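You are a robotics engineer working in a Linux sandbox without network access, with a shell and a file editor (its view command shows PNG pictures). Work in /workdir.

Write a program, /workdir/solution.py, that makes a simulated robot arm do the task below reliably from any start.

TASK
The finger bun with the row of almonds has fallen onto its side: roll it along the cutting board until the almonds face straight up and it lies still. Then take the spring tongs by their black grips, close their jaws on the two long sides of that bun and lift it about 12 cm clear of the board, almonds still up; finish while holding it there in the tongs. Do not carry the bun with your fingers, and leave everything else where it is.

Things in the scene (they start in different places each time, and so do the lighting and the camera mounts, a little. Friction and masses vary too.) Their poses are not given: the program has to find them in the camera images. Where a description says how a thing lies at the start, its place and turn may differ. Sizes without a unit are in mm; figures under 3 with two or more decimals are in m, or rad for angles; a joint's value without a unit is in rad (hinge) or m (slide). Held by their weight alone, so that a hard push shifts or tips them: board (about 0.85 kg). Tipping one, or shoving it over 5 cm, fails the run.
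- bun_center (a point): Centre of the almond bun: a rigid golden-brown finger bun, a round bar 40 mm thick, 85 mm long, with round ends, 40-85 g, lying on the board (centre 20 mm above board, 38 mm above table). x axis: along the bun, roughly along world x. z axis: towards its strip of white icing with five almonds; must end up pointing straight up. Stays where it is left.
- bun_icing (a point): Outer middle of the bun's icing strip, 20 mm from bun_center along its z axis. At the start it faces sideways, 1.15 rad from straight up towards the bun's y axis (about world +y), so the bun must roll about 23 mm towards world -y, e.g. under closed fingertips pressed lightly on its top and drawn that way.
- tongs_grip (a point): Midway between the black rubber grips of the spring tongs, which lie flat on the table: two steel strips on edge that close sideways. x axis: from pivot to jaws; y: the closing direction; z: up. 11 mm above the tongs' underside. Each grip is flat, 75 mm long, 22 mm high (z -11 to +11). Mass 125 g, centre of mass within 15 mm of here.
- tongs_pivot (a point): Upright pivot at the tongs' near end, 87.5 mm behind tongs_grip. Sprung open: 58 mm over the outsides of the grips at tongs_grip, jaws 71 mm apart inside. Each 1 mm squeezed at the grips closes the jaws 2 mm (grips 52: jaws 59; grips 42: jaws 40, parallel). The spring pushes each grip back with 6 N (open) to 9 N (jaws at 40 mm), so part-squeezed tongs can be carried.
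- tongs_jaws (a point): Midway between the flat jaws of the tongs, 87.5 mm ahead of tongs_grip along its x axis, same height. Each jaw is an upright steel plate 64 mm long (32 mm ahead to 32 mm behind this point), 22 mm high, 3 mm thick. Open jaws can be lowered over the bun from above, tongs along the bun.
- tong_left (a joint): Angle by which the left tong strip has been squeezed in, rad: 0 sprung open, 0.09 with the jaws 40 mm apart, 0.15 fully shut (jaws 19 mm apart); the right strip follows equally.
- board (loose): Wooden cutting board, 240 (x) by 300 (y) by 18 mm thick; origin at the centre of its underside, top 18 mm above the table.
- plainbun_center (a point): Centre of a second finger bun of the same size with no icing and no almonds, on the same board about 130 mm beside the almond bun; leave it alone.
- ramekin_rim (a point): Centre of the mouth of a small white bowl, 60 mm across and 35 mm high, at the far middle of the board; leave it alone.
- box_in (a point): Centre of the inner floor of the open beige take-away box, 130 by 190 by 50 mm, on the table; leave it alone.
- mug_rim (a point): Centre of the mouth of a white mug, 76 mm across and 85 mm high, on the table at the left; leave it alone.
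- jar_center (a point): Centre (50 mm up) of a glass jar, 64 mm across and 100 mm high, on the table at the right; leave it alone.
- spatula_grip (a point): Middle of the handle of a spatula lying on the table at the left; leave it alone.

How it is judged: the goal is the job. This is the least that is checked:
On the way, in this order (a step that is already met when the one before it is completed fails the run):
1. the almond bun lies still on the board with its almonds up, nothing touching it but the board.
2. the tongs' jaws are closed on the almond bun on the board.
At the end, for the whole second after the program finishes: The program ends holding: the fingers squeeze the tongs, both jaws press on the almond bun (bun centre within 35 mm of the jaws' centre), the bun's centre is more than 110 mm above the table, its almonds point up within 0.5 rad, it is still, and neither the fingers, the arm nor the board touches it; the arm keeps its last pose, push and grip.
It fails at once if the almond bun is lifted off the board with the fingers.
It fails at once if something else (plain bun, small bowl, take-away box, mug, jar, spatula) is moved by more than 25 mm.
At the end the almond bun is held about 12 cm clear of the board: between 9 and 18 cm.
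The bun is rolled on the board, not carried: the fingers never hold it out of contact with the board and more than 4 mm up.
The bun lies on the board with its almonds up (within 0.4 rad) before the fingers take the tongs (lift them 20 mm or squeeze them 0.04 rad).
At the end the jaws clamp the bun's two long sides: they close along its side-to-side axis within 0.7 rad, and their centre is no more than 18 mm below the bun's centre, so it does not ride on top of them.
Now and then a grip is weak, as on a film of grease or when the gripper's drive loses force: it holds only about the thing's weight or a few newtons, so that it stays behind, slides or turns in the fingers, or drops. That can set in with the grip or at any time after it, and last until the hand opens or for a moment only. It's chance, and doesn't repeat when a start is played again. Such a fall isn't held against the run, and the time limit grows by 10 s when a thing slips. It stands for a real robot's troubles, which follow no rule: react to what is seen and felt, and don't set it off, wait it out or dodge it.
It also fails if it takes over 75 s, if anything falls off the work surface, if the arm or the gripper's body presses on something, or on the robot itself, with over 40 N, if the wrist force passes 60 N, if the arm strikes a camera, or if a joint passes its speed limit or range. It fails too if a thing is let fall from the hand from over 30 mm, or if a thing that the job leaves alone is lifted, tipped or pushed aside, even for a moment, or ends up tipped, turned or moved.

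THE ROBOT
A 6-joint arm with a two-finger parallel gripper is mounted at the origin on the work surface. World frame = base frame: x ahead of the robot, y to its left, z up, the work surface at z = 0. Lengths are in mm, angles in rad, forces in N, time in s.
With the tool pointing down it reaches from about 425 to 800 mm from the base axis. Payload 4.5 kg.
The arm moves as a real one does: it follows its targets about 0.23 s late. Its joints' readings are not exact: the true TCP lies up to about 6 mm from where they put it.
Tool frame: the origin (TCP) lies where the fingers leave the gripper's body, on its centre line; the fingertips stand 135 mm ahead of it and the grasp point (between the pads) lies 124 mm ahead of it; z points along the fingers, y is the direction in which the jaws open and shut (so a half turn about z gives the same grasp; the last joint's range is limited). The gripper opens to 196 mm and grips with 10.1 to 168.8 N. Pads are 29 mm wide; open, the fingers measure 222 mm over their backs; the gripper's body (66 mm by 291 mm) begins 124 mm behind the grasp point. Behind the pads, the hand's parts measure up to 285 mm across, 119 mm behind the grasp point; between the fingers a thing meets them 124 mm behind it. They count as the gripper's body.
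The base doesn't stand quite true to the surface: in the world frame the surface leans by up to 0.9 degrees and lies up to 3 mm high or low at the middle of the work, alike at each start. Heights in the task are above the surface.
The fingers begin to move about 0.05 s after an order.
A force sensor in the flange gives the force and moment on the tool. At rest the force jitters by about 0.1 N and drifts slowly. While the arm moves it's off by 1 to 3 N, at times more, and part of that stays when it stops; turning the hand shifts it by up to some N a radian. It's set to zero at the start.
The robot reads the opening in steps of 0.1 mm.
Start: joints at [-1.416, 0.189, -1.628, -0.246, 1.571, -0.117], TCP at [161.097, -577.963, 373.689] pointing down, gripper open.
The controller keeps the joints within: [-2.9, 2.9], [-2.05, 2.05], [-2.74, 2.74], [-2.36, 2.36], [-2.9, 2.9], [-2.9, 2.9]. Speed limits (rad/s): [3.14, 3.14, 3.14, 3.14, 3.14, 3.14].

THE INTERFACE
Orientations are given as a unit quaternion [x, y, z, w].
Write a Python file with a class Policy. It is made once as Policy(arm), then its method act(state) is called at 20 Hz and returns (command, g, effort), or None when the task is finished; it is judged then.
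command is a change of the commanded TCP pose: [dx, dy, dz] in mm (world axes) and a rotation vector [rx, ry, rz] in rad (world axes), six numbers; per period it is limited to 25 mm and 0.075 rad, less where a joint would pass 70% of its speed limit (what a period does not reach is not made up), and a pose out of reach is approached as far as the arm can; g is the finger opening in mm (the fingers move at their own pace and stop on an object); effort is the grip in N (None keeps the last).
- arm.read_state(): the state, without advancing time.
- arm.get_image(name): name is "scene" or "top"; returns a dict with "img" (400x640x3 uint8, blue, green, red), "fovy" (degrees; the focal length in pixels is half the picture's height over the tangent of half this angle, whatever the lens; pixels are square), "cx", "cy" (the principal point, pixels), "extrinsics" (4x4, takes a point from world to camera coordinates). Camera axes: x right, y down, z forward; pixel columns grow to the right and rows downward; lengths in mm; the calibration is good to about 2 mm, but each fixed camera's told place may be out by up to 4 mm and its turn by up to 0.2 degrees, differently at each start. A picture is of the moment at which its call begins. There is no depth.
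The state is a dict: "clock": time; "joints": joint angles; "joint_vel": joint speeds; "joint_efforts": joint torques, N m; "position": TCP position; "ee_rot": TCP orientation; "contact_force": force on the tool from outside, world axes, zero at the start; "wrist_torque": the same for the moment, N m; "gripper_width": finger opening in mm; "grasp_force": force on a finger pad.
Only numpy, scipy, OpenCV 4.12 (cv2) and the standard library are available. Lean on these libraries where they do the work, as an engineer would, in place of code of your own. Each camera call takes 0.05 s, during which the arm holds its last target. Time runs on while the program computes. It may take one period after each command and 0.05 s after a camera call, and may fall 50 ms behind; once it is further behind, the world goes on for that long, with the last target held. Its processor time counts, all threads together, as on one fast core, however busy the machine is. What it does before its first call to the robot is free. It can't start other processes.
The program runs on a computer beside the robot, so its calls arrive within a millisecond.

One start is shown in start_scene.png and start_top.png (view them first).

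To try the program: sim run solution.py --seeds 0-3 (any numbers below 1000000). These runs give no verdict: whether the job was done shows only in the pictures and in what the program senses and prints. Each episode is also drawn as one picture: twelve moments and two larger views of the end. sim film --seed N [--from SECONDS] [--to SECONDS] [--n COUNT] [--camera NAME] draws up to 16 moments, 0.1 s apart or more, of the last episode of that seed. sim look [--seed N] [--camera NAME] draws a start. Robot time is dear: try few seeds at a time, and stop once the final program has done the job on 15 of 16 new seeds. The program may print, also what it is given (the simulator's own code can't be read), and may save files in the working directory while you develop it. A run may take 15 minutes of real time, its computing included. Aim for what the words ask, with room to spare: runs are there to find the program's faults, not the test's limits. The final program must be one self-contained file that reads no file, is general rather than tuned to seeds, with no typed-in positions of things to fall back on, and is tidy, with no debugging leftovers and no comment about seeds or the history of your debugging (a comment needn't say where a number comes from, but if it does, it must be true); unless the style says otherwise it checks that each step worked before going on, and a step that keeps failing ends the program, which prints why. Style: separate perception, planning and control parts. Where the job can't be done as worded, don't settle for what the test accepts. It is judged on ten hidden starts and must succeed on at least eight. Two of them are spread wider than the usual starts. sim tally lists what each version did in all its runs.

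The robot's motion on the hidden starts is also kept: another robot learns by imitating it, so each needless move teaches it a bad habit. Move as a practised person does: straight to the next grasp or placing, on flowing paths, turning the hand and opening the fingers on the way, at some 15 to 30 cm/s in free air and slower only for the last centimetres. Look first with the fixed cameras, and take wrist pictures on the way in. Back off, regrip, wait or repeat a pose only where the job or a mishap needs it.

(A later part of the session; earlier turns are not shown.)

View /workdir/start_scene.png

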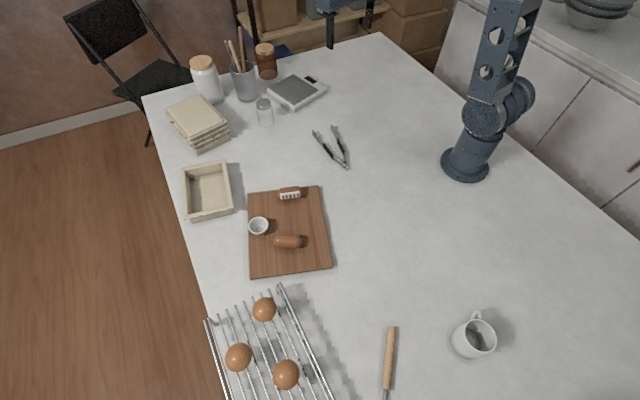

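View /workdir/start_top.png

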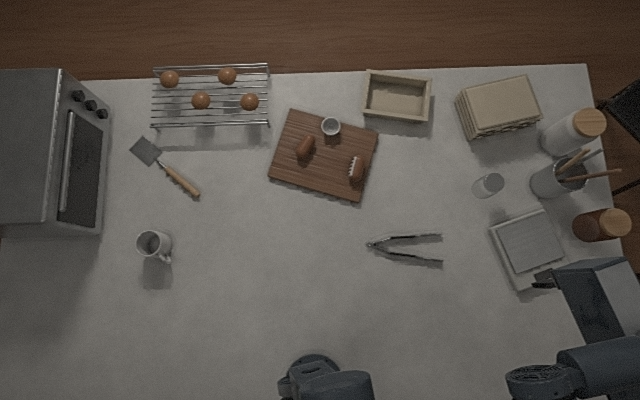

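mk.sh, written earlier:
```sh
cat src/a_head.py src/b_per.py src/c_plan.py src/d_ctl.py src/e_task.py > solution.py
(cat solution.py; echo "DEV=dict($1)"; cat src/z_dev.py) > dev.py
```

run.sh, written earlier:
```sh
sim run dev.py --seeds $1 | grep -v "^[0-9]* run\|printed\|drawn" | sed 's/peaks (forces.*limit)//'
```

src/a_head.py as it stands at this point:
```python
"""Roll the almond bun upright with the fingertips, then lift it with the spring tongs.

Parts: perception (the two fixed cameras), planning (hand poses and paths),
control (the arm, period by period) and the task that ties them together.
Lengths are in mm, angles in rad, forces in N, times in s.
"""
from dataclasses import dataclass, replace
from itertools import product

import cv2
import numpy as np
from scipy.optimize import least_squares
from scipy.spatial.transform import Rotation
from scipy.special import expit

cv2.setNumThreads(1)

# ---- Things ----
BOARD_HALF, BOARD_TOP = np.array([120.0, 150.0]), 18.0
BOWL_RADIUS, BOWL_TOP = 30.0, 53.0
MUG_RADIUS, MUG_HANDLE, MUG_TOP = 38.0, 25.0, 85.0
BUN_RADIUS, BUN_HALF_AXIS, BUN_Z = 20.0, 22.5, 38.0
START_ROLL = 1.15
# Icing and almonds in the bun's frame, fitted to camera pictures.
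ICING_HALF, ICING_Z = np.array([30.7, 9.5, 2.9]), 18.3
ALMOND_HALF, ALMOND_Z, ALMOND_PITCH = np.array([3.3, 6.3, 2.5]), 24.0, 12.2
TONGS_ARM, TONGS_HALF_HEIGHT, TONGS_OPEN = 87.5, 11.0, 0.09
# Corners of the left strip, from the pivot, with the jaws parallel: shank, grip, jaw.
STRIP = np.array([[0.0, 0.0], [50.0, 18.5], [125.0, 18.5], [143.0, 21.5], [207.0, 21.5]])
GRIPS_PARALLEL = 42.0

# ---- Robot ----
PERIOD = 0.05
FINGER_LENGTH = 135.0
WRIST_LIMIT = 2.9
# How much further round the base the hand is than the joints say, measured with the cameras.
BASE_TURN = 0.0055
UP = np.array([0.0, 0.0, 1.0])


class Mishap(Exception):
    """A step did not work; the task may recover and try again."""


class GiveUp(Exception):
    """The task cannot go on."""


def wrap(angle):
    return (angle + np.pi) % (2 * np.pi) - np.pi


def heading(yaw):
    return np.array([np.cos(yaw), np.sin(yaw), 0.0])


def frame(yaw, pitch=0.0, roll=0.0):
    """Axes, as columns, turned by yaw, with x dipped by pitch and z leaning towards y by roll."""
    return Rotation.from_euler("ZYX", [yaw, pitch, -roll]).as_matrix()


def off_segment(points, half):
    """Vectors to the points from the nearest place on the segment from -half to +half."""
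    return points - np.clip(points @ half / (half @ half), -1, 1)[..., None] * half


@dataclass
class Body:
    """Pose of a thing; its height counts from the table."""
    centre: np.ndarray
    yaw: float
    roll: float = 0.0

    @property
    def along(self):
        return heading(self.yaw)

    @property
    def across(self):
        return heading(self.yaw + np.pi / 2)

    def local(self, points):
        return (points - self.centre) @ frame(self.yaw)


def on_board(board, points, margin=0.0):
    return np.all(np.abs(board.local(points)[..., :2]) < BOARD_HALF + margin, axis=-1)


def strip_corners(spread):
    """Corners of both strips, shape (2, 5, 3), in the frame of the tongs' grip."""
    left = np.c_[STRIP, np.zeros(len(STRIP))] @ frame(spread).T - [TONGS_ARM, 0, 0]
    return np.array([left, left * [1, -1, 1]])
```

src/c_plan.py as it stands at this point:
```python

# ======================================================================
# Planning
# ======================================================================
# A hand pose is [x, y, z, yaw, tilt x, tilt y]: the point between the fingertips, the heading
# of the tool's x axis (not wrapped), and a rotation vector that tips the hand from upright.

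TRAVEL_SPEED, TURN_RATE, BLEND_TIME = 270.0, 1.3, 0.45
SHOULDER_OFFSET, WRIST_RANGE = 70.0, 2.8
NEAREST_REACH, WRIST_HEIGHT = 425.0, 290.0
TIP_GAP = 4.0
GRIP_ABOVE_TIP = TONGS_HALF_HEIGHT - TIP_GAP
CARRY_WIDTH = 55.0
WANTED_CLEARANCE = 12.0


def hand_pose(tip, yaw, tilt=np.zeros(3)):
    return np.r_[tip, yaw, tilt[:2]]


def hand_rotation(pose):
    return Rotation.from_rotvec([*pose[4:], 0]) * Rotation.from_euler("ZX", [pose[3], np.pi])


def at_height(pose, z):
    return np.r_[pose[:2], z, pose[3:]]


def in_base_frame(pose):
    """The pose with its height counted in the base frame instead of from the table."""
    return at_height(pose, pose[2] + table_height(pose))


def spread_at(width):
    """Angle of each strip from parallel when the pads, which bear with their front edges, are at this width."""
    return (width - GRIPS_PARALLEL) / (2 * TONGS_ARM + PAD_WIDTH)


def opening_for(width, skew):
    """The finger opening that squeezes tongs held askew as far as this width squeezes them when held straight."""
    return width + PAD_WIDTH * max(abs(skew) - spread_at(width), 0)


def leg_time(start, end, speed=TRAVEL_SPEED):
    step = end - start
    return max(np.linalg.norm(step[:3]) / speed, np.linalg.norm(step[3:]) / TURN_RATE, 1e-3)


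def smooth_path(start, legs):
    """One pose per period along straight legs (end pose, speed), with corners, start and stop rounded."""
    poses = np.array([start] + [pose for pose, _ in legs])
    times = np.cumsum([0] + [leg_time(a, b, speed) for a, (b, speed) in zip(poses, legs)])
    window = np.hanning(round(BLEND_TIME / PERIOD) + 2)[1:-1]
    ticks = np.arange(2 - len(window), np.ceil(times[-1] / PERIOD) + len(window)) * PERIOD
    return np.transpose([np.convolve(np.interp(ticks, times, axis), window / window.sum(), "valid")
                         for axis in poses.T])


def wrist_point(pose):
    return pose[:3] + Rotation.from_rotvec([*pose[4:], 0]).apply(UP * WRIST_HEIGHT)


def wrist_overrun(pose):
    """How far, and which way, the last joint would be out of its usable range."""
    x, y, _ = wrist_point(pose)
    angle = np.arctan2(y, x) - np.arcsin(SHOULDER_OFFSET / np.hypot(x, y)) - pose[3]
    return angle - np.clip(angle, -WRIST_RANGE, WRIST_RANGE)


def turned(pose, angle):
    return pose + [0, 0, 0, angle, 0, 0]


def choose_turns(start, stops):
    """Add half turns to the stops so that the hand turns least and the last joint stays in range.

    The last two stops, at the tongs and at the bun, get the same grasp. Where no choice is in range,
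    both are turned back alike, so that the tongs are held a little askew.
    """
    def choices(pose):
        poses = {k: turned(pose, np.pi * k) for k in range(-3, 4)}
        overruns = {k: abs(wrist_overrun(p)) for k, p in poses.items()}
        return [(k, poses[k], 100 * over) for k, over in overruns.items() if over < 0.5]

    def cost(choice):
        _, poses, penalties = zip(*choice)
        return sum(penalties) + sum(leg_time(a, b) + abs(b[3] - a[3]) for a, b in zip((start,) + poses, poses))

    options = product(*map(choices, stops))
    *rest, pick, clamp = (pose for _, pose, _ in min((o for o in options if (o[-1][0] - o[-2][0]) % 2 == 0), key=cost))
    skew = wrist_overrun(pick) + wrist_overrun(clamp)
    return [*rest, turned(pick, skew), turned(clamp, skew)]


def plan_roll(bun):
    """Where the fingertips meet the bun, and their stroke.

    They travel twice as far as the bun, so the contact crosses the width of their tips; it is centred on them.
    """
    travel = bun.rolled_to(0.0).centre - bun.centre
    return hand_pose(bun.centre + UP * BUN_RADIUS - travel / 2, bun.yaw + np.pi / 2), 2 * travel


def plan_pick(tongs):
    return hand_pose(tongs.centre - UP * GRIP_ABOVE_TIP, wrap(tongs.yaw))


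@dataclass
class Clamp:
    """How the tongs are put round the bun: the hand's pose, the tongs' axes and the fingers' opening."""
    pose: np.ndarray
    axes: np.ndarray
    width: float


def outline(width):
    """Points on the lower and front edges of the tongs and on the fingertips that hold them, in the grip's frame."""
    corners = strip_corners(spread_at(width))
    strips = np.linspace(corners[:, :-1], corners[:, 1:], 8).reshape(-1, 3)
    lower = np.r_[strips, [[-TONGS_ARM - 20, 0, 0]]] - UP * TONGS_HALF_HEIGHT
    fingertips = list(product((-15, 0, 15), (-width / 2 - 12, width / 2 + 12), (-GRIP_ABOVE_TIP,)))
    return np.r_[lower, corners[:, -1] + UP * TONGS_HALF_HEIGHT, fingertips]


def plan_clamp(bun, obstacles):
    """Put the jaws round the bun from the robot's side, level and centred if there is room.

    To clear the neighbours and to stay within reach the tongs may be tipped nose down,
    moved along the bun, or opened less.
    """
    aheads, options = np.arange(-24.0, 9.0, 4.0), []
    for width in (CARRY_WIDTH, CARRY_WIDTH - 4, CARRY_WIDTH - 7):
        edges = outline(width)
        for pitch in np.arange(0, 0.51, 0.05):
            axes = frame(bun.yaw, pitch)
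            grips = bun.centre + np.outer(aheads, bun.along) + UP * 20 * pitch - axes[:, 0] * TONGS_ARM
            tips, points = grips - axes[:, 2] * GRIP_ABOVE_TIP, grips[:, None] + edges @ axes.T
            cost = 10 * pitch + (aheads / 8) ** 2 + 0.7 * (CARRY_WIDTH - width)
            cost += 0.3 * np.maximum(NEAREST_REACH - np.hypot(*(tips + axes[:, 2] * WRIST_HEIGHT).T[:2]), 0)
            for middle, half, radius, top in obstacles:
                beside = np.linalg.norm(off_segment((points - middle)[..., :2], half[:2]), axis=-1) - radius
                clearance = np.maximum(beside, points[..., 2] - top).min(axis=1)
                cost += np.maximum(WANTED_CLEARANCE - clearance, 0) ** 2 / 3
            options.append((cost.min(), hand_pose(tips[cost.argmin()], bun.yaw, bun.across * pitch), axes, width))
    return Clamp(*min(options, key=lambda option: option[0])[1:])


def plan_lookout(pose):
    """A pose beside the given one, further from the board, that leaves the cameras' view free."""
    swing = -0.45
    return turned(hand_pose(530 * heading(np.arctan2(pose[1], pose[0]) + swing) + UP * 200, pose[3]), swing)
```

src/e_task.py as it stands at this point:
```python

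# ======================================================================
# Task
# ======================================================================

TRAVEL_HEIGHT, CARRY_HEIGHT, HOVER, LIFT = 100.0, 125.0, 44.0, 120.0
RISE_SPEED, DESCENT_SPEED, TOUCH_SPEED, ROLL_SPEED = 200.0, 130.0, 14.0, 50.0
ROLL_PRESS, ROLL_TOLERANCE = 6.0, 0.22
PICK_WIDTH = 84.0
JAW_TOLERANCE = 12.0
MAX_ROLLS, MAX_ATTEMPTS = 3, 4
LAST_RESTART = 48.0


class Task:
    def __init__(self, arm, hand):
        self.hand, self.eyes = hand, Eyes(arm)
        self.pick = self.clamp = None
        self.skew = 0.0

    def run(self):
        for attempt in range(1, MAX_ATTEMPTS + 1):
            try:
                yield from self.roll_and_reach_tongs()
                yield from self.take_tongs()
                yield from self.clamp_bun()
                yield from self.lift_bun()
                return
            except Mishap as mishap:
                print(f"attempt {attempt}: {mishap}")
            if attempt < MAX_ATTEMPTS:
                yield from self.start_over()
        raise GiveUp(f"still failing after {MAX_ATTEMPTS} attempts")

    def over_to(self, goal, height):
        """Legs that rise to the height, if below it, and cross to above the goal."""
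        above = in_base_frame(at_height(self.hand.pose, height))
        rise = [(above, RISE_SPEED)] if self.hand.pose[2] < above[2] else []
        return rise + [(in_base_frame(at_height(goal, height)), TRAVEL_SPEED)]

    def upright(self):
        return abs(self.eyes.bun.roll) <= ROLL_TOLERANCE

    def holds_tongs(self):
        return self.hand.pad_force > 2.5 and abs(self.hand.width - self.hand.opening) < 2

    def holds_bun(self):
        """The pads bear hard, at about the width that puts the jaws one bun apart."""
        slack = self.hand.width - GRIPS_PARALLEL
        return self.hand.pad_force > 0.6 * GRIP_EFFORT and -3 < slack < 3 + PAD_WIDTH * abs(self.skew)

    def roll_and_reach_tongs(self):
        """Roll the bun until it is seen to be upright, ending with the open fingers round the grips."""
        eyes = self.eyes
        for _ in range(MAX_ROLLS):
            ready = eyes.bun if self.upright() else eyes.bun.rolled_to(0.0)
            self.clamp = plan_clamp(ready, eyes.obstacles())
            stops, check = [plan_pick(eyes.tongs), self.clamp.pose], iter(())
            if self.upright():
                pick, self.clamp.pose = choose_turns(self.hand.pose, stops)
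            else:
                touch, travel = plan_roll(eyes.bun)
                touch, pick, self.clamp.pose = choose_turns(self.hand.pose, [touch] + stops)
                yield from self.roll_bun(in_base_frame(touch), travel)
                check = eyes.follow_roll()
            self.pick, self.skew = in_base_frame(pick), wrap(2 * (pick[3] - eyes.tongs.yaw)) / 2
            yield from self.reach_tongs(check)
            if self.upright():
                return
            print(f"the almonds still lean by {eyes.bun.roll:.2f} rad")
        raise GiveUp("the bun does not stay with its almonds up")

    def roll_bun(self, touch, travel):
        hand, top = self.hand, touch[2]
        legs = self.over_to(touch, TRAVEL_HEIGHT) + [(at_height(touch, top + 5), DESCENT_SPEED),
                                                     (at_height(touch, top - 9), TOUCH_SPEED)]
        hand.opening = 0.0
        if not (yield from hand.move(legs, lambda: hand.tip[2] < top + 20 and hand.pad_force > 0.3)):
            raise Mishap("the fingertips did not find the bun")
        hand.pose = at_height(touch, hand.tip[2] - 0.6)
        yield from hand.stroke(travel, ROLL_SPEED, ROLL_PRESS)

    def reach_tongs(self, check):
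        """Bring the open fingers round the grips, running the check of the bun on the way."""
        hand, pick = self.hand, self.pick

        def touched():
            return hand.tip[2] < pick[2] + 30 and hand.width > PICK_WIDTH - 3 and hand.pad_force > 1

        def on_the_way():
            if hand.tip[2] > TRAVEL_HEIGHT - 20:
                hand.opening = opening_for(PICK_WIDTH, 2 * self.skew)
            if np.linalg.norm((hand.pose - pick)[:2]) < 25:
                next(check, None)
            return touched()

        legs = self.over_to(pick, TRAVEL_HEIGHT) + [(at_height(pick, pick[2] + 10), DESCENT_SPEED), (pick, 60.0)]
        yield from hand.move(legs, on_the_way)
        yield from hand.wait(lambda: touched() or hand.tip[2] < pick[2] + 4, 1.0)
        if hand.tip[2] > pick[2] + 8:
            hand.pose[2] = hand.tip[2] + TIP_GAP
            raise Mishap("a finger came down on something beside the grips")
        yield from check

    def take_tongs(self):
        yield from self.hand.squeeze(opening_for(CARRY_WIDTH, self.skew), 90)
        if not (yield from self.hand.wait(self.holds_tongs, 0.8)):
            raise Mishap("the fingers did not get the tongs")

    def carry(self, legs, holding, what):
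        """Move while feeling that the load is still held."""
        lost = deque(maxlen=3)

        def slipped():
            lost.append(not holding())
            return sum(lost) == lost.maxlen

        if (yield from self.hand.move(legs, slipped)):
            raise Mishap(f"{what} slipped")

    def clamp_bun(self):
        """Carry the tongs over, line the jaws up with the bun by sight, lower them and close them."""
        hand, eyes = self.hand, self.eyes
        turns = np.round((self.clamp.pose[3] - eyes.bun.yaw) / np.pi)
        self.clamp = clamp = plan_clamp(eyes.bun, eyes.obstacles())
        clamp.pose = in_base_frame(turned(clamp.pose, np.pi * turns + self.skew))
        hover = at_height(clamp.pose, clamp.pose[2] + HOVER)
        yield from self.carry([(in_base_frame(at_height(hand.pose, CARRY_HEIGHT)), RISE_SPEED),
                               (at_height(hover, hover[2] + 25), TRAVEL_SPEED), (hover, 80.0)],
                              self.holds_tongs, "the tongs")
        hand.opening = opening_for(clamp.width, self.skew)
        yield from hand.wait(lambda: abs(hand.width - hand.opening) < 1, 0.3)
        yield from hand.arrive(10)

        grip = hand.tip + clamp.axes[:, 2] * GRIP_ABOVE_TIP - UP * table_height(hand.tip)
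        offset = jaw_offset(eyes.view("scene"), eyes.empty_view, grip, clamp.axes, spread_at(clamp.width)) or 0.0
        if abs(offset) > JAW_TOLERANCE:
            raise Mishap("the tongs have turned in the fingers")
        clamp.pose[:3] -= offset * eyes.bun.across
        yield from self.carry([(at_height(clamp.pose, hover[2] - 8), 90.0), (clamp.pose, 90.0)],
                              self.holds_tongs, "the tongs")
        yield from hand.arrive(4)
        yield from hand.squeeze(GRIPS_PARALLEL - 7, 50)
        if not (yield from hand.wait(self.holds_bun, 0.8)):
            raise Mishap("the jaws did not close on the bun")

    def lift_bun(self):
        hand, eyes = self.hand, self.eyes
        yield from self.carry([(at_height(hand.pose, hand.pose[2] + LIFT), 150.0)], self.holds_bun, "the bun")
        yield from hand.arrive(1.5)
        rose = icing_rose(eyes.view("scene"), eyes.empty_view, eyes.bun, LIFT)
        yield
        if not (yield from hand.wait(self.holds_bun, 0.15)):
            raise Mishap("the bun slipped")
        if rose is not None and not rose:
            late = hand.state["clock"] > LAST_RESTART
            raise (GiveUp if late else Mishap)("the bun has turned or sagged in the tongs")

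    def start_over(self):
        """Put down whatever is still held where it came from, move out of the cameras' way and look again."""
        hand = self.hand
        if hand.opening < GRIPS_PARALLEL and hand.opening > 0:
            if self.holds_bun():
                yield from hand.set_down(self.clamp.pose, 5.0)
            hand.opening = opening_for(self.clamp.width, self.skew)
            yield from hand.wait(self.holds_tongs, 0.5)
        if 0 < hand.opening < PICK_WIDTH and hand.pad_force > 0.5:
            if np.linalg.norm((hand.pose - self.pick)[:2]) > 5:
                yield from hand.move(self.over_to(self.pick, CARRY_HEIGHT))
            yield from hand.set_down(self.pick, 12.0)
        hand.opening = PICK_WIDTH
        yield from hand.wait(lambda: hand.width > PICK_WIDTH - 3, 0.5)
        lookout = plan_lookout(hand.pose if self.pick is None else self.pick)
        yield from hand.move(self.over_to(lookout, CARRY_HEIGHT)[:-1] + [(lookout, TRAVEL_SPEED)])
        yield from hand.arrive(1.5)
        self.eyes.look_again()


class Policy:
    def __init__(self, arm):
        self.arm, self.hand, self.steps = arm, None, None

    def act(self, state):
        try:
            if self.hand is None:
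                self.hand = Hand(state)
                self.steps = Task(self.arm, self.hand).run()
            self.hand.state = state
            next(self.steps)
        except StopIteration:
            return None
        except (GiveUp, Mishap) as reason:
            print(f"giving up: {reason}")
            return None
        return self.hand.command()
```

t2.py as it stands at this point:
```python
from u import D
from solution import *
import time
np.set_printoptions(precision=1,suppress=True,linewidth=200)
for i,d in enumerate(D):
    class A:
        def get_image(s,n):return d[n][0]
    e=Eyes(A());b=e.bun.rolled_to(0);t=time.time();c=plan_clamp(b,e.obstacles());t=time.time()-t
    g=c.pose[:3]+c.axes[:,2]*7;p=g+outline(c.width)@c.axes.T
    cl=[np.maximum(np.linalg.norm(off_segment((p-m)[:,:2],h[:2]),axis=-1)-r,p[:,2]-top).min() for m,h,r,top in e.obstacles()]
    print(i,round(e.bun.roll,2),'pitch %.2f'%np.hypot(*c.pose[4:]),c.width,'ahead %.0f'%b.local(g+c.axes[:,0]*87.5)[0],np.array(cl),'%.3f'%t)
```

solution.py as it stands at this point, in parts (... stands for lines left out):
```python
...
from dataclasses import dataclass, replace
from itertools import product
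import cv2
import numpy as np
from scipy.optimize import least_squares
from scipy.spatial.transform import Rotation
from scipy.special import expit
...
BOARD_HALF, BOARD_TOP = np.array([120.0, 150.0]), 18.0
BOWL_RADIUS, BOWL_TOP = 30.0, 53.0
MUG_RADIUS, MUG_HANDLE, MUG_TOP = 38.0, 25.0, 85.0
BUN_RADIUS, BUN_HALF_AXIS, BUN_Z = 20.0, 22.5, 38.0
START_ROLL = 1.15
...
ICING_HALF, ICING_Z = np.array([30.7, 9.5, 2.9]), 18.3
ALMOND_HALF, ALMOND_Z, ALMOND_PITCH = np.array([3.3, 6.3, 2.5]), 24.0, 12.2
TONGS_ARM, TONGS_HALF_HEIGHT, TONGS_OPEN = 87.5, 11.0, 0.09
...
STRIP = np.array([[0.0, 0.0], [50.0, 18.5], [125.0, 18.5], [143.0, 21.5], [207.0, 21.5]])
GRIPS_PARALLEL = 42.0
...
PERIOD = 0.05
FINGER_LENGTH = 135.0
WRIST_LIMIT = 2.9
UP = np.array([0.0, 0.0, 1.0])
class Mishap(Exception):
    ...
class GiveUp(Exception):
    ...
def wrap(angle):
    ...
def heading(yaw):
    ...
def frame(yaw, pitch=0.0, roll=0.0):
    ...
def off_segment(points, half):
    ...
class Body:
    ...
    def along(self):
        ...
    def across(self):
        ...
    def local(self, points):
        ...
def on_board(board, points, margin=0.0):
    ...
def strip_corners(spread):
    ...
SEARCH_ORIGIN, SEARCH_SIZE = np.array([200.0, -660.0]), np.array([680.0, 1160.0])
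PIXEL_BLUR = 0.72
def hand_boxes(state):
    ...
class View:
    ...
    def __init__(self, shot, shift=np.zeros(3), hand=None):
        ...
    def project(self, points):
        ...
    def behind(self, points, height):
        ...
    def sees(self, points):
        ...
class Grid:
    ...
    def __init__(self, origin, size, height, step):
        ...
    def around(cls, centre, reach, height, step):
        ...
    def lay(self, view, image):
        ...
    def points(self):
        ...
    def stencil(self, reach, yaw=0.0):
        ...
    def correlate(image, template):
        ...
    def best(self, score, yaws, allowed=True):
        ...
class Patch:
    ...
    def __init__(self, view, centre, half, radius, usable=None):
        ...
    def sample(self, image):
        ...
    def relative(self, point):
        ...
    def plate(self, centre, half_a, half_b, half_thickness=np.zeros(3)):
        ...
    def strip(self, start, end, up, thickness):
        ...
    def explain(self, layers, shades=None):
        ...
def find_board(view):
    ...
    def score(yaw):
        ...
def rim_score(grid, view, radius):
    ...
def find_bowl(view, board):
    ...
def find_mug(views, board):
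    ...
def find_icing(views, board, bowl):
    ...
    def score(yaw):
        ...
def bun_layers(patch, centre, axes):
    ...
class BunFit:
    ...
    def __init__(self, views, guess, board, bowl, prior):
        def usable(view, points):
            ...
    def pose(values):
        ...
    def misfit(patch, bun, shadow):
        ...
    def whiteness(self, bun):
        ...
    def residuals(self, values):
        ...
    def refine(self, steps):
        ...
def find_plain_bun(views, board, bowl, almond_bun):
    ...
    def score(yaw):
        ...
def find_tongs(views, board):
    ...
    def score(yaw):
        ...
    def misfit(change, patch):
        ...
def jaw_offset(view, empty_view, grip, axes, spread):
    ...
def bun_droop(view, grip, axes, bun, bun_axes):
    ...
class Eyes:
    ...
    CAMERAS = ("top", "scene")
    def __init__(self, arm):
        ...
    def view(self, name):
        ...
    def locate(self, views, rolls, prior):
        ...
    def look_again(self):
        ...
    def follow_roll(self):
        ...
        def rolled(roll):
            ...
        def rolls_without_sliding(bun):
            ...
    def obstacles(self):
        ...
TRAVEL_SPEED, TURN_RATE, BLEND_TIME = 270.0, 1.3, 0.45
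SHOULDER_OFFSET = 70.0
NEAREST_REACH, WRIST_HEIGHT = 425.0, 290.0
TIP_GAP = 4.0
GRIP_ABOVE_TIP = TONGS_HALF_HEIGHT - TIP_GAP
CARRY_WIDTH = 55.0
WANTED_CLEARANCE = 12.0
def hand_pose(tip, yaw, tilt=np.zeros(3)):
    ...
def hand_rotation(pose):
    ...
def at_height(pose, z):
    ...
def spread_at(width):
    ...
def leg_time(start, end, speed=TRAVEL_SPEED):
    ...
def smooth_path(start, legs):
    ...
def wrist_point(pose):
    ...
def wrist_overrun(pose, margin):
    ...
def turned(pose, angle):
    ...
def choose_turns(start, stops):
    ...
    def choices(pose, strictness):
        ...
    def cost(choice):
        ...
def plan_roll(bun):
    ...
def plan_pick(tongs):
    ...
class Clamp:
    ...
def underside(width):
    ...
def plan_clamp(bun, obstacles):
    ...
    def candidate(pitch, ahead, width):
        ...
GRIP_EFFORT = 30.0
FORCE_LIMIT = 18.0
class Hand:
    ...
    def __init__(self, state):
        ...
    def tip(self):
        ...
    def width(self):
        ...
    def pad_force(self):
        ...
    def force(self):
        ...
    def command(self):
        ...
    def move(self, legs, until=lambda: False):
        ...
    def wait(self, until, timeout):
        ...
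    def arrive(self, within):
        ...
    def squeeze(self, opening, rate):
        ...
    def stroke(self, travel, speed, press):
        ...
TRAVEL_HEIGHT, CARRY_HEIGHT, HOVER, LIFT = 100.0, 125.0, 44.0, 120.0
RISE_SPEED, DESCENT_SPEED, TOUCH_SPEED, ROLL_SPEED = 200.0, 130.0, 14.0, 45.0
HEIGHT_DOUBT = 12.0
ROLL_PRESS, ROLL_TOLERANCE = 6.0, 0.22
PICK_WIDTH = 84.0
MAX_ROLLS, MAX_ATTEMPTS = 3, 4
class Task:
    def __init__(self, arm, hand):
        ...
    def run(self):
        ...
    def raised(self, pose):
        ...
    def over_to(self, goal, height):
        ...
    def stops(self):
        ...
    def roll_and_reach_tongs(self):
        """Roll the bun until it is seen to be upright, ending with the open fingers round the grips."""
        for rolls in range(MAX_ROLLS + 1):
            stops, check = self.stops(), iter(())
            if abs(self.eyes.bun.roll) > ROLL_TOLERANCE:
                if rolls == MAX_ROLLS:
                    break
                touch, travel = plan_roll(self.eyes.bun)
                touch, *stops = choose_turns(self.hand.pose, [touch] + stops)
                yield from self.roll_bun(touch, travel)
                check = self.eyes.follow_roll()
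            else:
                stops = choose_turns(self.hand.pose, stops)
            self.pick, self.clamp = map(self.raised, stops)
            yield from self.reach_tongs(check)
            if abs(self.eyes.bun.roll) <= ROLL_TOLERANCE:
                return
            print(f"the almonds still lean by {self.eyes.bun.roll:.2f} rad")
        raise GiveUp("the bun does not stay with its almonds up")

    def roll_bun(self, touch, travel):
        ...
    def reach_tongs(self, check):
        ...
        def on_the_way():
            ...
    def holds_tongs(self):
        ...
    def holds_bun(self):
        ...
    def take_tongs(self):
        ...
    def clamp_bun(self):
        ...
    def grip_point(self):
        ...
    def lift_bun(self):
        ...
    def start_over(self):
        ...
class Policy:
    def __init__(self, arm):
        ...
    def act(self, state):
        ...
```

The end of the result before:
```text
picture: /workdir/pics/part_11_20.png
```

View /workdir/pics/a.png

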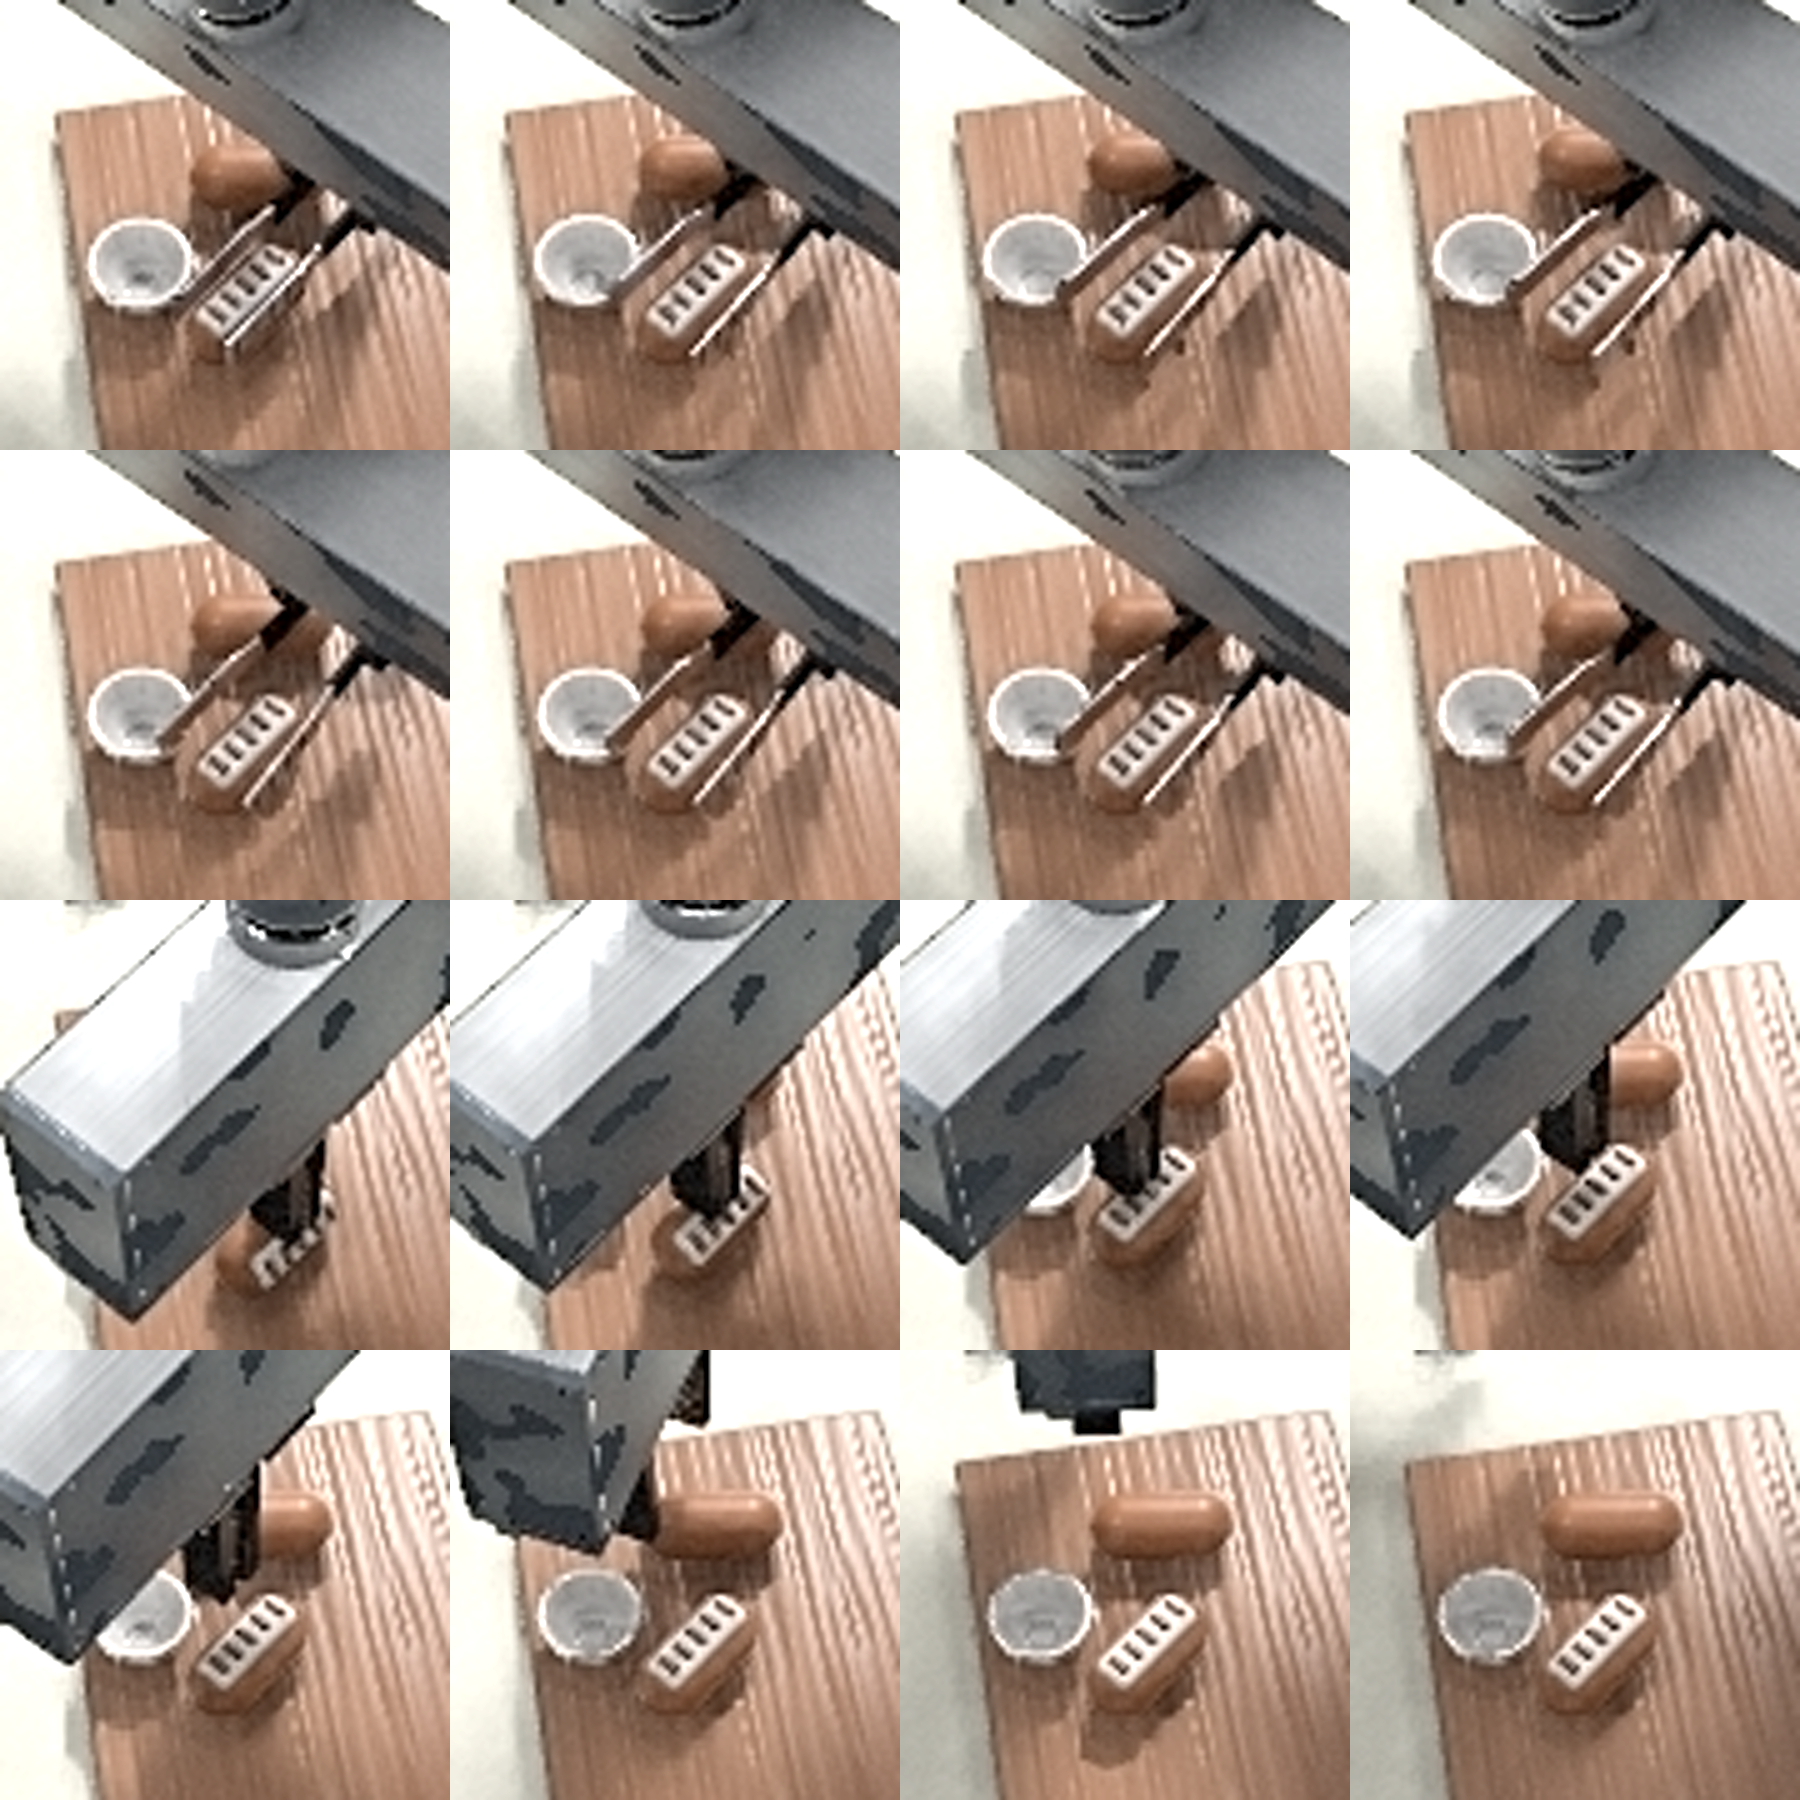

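```bash
cd /workdir; python3 - <<'E'
s=open('src/c_plan.py').read()
a=s.index('@dataclass\nclass Clamp');b=s.index('def outline')
s=s[:a]+'''@dataclass
class Clamp:
    """How the tongs are held at the bun: their jaws' centre, yaw and nose-down pitch,
    the fingers' opening, and how far the hand is turned from the tongs."""
    jaws: np.ndarray
    yaw: float
    pitch: float
    width: float
    turn: float = 0.0

    @property
    def axes(self):
        return frame(self.yaw, self.pitch)

    @property
    def pose(self):
        tip = self.jaws - self.axes @ [TONGS_ARM, 0, GRIP_ABOVE_TIP]
        return in_base_frame(hand_pose(tip, self.yaw + self.turn, self.axes[:, 1] * self.pitch))

    def hover(self, height):
        """Above the bun, tipped so little that the hand does not hide the jaws from the scene camera."""
        return replace(self, jaws=self.jaws + UP * height, pitch=min(self.pitch, 0.35))


'''+s[b:]
s=s.replace("np.arange(0, 0.51, 0.05)","np.arange(0, 0.71, 0.05)")
s=s.replace('''            grips = bun.centre + np.outer(aheads, bun.along) + UP * 20 * pitch - axes[:, 0] * TONGS_ARM
            tips, points = grips - axes[:, 2] * GRIP_ABOVE_TIP, grips[:, None] + edges @ axes.T
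''','''            jaws = bun.centre + np.outer(aheads, bun.along) + UP * 20 * pitch
            grips = jaws - axes[:, 0] * TONGS_ARM
            wrists, points = grips + axes[:, 2] * WRIST_HEIGHT, grips[:, None] + edges @ axes.T
''').replace("np.hypot(*(tips + axes[:, 2] * WRIST_HEIGHT).T[:2])","np.hypot(*wrists.T[:2])")
s=s.replace("hand_pose(tips[cost.argmin()], bun.yaw, bun.across * pitch), axes, width))","Clamp(jaws[cost.argmin()], bun.yaw, pitch, width)))").replace("return Clamp(*min(options, key=lambda option: option[0])[1:])","return min(options, key=lambda option: option[0])[1]")
s=s.replace("return hand_pose(bun.centre + UP * BUN_RADIUS - travel / 2, bun.yaw + np.pi / 2), 2 * travel","return in_base_frame(hand_pose(bun.centre + UP * BUN_RADIUS - travel / 2, bun.yaw + np.pi / 2)), 2 * travel")
s=s.replace("return hand_pose(tongs.centre - UP * GRIP_ABOVE_TIP, wrap(tongs.yaw))","return in_base_frame(hand_pose(tongs.centre - UP * GRIP_ABOVE_TIP, wrap(tongs.yaw)))")
open('src/c_plan.py','w').write(s)
s=open('src/a_head.py').read().replace("import dataclass","import dataclass, replace");open('src/a_head.py','w').write(s)
s=open('src/e_task.py').read()
s=s.replace("pick, self.clamp.pose = choose_turns(self.hand.pose, stops)","self.pick, at_bun = choose_turns(self.hand.pose, stops)").replace("touch, pick, self.clamp.pose =","touch, self.pick, at_bun =").replace("self.roll_bun(in_base_frame(touch), travel)","self.roll_bun(touch, travel)")
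s=s.replace("            self.pick, self.skew = in_base_frame(pick), wrap(2 * (pick[3] - eyes.tongs.yaw)) / 2\n","            self.clamp.turn = at_bun[3] - self.clamp.yaw\n")
s=s.replace("        self.skew = 0.0\n","").replace('''    def upright(self):''','''    @property
    def skew(self):
        """How far from square the fingers hold the tongs."""
        return wrap(2 * self.clamp.turn) / 2

    def upright(self):''')
a=s.index("        turns = np.round");b=s.index("        yield from hand.arrive(4)")
s=s[:a]+'''        self.clamp = clamp = replace(plan_clamp(eyes.bun, eyes.obstacles()), turn=self.clamp.turn)
        hover = clamp.hover(HOVER)
        yield from self.carry([(in_base_frame(at_height(hand.pose, CARRY_HEIGHT)), RISE_SPEED),
                               (clamp.hover(HOVER + 25).pose, TRAVEL_SPEED), (hover.pose, 80.0)],
                              self.holds_tongs, "the tongs")
        hand.opening = opening_for(clamp.width, self.skew)
        yield from hand.wait(lambda: abs(hand.width - hand.opening) < 1, 0.3)
        yield from hand.arrive(10)

        grip = hand.tip + hover.axes[:, 2] * GRIP_ABOVE_TIP - UP * table_height(hand.tip)
        offset = jaw_offset(eyes.view("scene"), eyes.empty_view, grip, hover.axes, spread_at(clamp.width)) or 0.0
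        if abs(offset) > JAW_TOLERANCE:
            raise Mishap("the tongs have turned in the fingers")
        clamp.jaws -= offset * eyes.bun.across
        yield from self.carry([(clamp.hover(HOVER - 8).pose, 90.0), (clamp.pose, 90.0)], self.holds_tongs, "the tongs")
'''+s[b:]
a=s.index("        if hand.opening < GRIPS_PARALLEL and");b=s.index("        hand.opening = PICK_WIDTH\n        yield from hand.wait(lambda: hand.width >")
s=s[:a]+'''        if 0 < hand.opening < GRIPS_PARALLEL:
            if hand.width > GRIPS_PARALLEL - 3:
                yield from hand.set_down(self.clamp.pose, 5.0)
                hand.opening = opening_for(self.clamp.width, self.skew)
                yield from hand.wait(self.holds_tongs, 0.5)
            yield from hand.move([(self.clamp.hover(HOVER + 25).pose, RISE_SPEED)])
            hand.opening = opening_for(CARRY_WIDTH, self.skew)
            yield from hand.wait(self.holds_tongs, 0.5)
        if 0 < hand.opening < PICK_WIDTH and hand.pad_force > 0.5:
            if np.linalg.norm((hand.pose - self.pick)[:2]) > 5:
                yield from hand.move(self.over_to(self.pick, CARRY_HEIGHT))
            yield from hand.set_down(self.pick, 12.0)
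'''+s[b:]
s=s.replace("if hand.width > GRIPS_PARALLEL - 3:","if self.jaws_on_bun():")
s=s.replace('''    def holds_bun(self):
        """The pads bear hard, at about the width that puts the jaws one bun apart."""
        slack = self.hand.width - GRIPS_PARALLEL
        return self.hand.pad_force > 0.6 * GRIP_EFFORT and -3 < slack < 3 + PAD_WIDTH * abs(self.skew)
''','''    def jaws_on_bun(self):
        """The closing fingers have stopped at about the width that puts the jaws one bun apart."""
        return -3 < self.hand.width - GRIPS_PARALLEL < 3 + PAD_WIDTH * abs(self.skew)

    def holds_bun(self):
        return self.jaws_on_bun() and self.hand.pad_force > 0.6 * GRIP_EFFORT
''')
a=s.index("        if 0 < hand.opening < GRIPS_PARALLEL:");b=s.index("        if 0 < hand.opening < PICK_WIDTH")
s=s[:a]+'''        if 0 < hand.opening < GRIPS_PARALLEL:
            if self.jaws_on_bun():
                yield from hand.set_down(self.clamp.pose, 5.0)
            elif hand.width < GRIPS_PARALLEL and hand.pose[2] < self.clamp.pose[2] + HOVER:
                yield from hand.move([(self.clamp.hover(HOVER + 25).pose, RISE_SPEED)])
            hand.opening = opening_for(self.clamp.width, self.skew)
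            yield from hand.wait(self.holds_tongs, 0.5)
'''+s[b:]
open('src/e_task.py','w').write(s)
E
sed -i 's/g=c.pose\[:3\]+c.axes\[:,2\]\*7/g=c.jaws-c.axes[:,0]*87.5/' t2.py; sh mk.sh; OMP_NUM_THREADS=1 python3 t2.py | egrep "^(9|11|19|20|22|26) "; sh run.sh 20; sim tally | tail -2; sh run.sh 19;  sh run.sh 22; sim tally | tail -2
```

```text
9 1.12 pitch 0.00 55.0 ahead -8 [ 31.5  11.6 147.5] 0.009
11 1.17 pitch 0.05 55.0 ahead 0 [ 13.2  64.6 262.7] 0.008
19 1.17 pitch 0.00 48.0 ahead -24 [ 71.7  10.1 227.8] 0.008
20 1.19 pitch 0.70 48.0 ahead -24 [  9.5   2.9 341.2] 0.008
22 1.14 pitch 0.00 55.0 ahead -12 [ 11.2  33.9 327.5] 0.008
26 1.17 pitch 0.25 55.0 ahead -0 [ 61.1  80.3 351.2] 0.008
seed 20: ran (17.1 s, 0.7 s of it while the program computed)
  : {'wrist_N': 10.41, 'joint_speed': 0.57}
    bun [568.54  -1.    38.  ] [0.29 1.19] tongs [ 439.84 -312.44   11.  ] 3.35
    rolled: 0.08 skew 0.00 pitch 0.70 w 48.0 t 8.8
    jaw_offset -3.0
    icing_rose None
    data/r_9220135465.pkl width 41.535000000000004 slow [('roll_and_reach_tongs/roll_bun/move', 0.734)]
version 8, dev.py: 1 runs, on seeds 20; peak wrist force 10 N, highest fall 0 mm, largest shift of a thing to be left alone 0 mm
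The program as it stands hasn't run.
seed 19: ran (17.41 s, 0.66 s of it while the program computed)
  : {'wrist_N': 11.65, 'joint_speed': 0.31}
    bun [554.63 117.67  38.  ] [-0.04  1.18] tongs [ 515.13 -308.84   11.  ] 3.72
    rolled: 0.06 skew 0.00 pitch 0.00 w 48.0 t 9.3
    jaw_offset -2.0
    icing_rose True
    data/r_9220152684.pkl width 41.652 slow [('roll_and_reach_tongs/roll_bun/move', 0.707)]
seed 22: ran (17.36 s, 0.66 s of it while the program computed)
  : {'wrist_N': 10.34, 'joint_speed': 0.27}
    bun [589.17  88.49  38.  ] [0.61 1.14] tongs [ 408.76 -375.8    11.  ] 4.64
    rolled: 0.06 skew 0.00 pitch 0.00 w 55.0 t 9.6
    jaw_offset -1.0
    icing_rose True
    data/r_9220169906.pkl width 41.652 slow [('roll_and_reach_tongs/roll_bun/move', 0.732)]
version 8, dev.py: 3 runs, on seeds 19-20,22; peak wrist force 12 N, highest fall 0 mm, largest shift of a thing to be left alone 0 mm
The program as it stands hasn't run.
```

```bash
cd /workdir; python3 - <<'E'
s=open('src/c_plan.py').read()
s=s.replace("bun.yaw + np.pi / 2)), 2 * travel","bun.yaw + np.pi / 2)), 2.08 * travel")
s=s.replace("They travel twice as far as the bun, so the contact crosses the width of their tips; it is centred on them.","They travel twice as far as the bun, and a little more for creep. The contact crosses their tips\n    meanwhile, so its way is centred on them.")
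open('src/c_plan.py','w').write(s)
E
sh mk.sh "drop='clamp_bun',at=30,n=8,w=75"; sh run.sh 40; cp pics/$(ls -t pics | grep film | head -1) pics/f.png; sh mk.sh "drop='lift_bun',at=16,n=6,w=56"; sh run.sh 41;cp pics/$(ls -t pics | grep film | head -1) pics/g.png
```

View /workdir/pics/f.png

View /workdir/pics/g.png

```text
seed 40: ran (32.37 s, 2.77 s of it while the program computed)
  : {'wrist_N': 12.49, 'joint_speed': 0.49}
    bun [584.43 156.52  38.  ] [-0.59  1.13] tongs [ 440.48 -383.84   11.  ] 6.1
    rolled: 0.00 skew 0.00 pitch 0.00 w 55.0 t 10.1
    attempt 1: the tongs slipped
    again Body(centre=array([572.33, 138.51,  38.  ]), yaw=np.float64(-0.5871314512058066), roll=np.float64(-0.017376399017631772)) Body(centre=array([ 464.41, -196.65,   11.  ]), yaw=np.float64(6.050998341977651), roll=0.0)
    rolled: -0.02 skew 0.00 pitch 0.00 w 55.0 t 18.6
    attempt 2: the tongs slipped
    again Body(centre=array([572.47, 138.76,  38.  ]), yaw=np.float64(-0.5880588849622114), roll=np.float64(-0.028943669340442846)) Body(centre=array([ 464.3 , -194.36,   11.  ]), yaw=np.float64(6.067504871524824), roll=0.0)
    rolled: -0.03 skew 0.00 pitch 0.00 w 55.0 t 24.9
    jaw_offset 0.0
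    icing_rose True
    data/r_9220218892.pkl width 41.652 slow [('roll_and_reach_tongs/roll_bun/move', 0.759), ('roll_and_reach_tongs/reach_tongs/move', 1.147), ('roll_and_reach_tongs/reach_tongs/move', 1.079)]
seed 41: ran (64.7 s, 2.85 s of it while the program computed)
  : {'wrist_N': 12.74, 'joint_speed': 0.45}
    bun [526.58 276.78  38.  ] [0.51 1.15] tongs [ 545.21 -310.92   11.  ] 2.2
    rolled: 0.03 skew -0.03 pitch 0.00 w 55.0 t 10.4
    jaw_offset 3.0
    attempt 1: the bun slipped
    again Body(centre=array([511.73, 248.02,  38.  ]), yaw=np.float64(0.5768344633436197), roll=np.float64(0.38666618047361284)) Body(centre=array([ 546.11, -309.8 ,   11.  ]), yaw=np.float64(2.20012061043296), roll=0.0)
    rolled: 0.03 skew -0.03 pitch 0.00 w 55.0 t 33.6
    jaw_offset 4.0
    attempt 2: the bun slipped
    again Body(centre=array([521.9 , 232.39,  38.  ]), yaw=np.float64(0.562753278995212), roll=np.float64(-0.7416097389379096)) Body(centre=array([ 547.37, -309.56,   11.  ]), yaw=np.float64(2.1937414525764014), roll=0.0)
    rolled: -0.01 skew -0.02 pitch 0.00 w 55.0 t 56.7
    jaw_offset 4.0
    icing_rose True
    data/r_9220272747.pkl width 41.535000000000004 slow [('roll_and_reach_tongs/roll_bun/move', 0.73), ('roll_and_reach_tongs/roll_bun/move', 1.199), ('roll_and_reach_tongs/roll_bun/move', 1.104)]
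```

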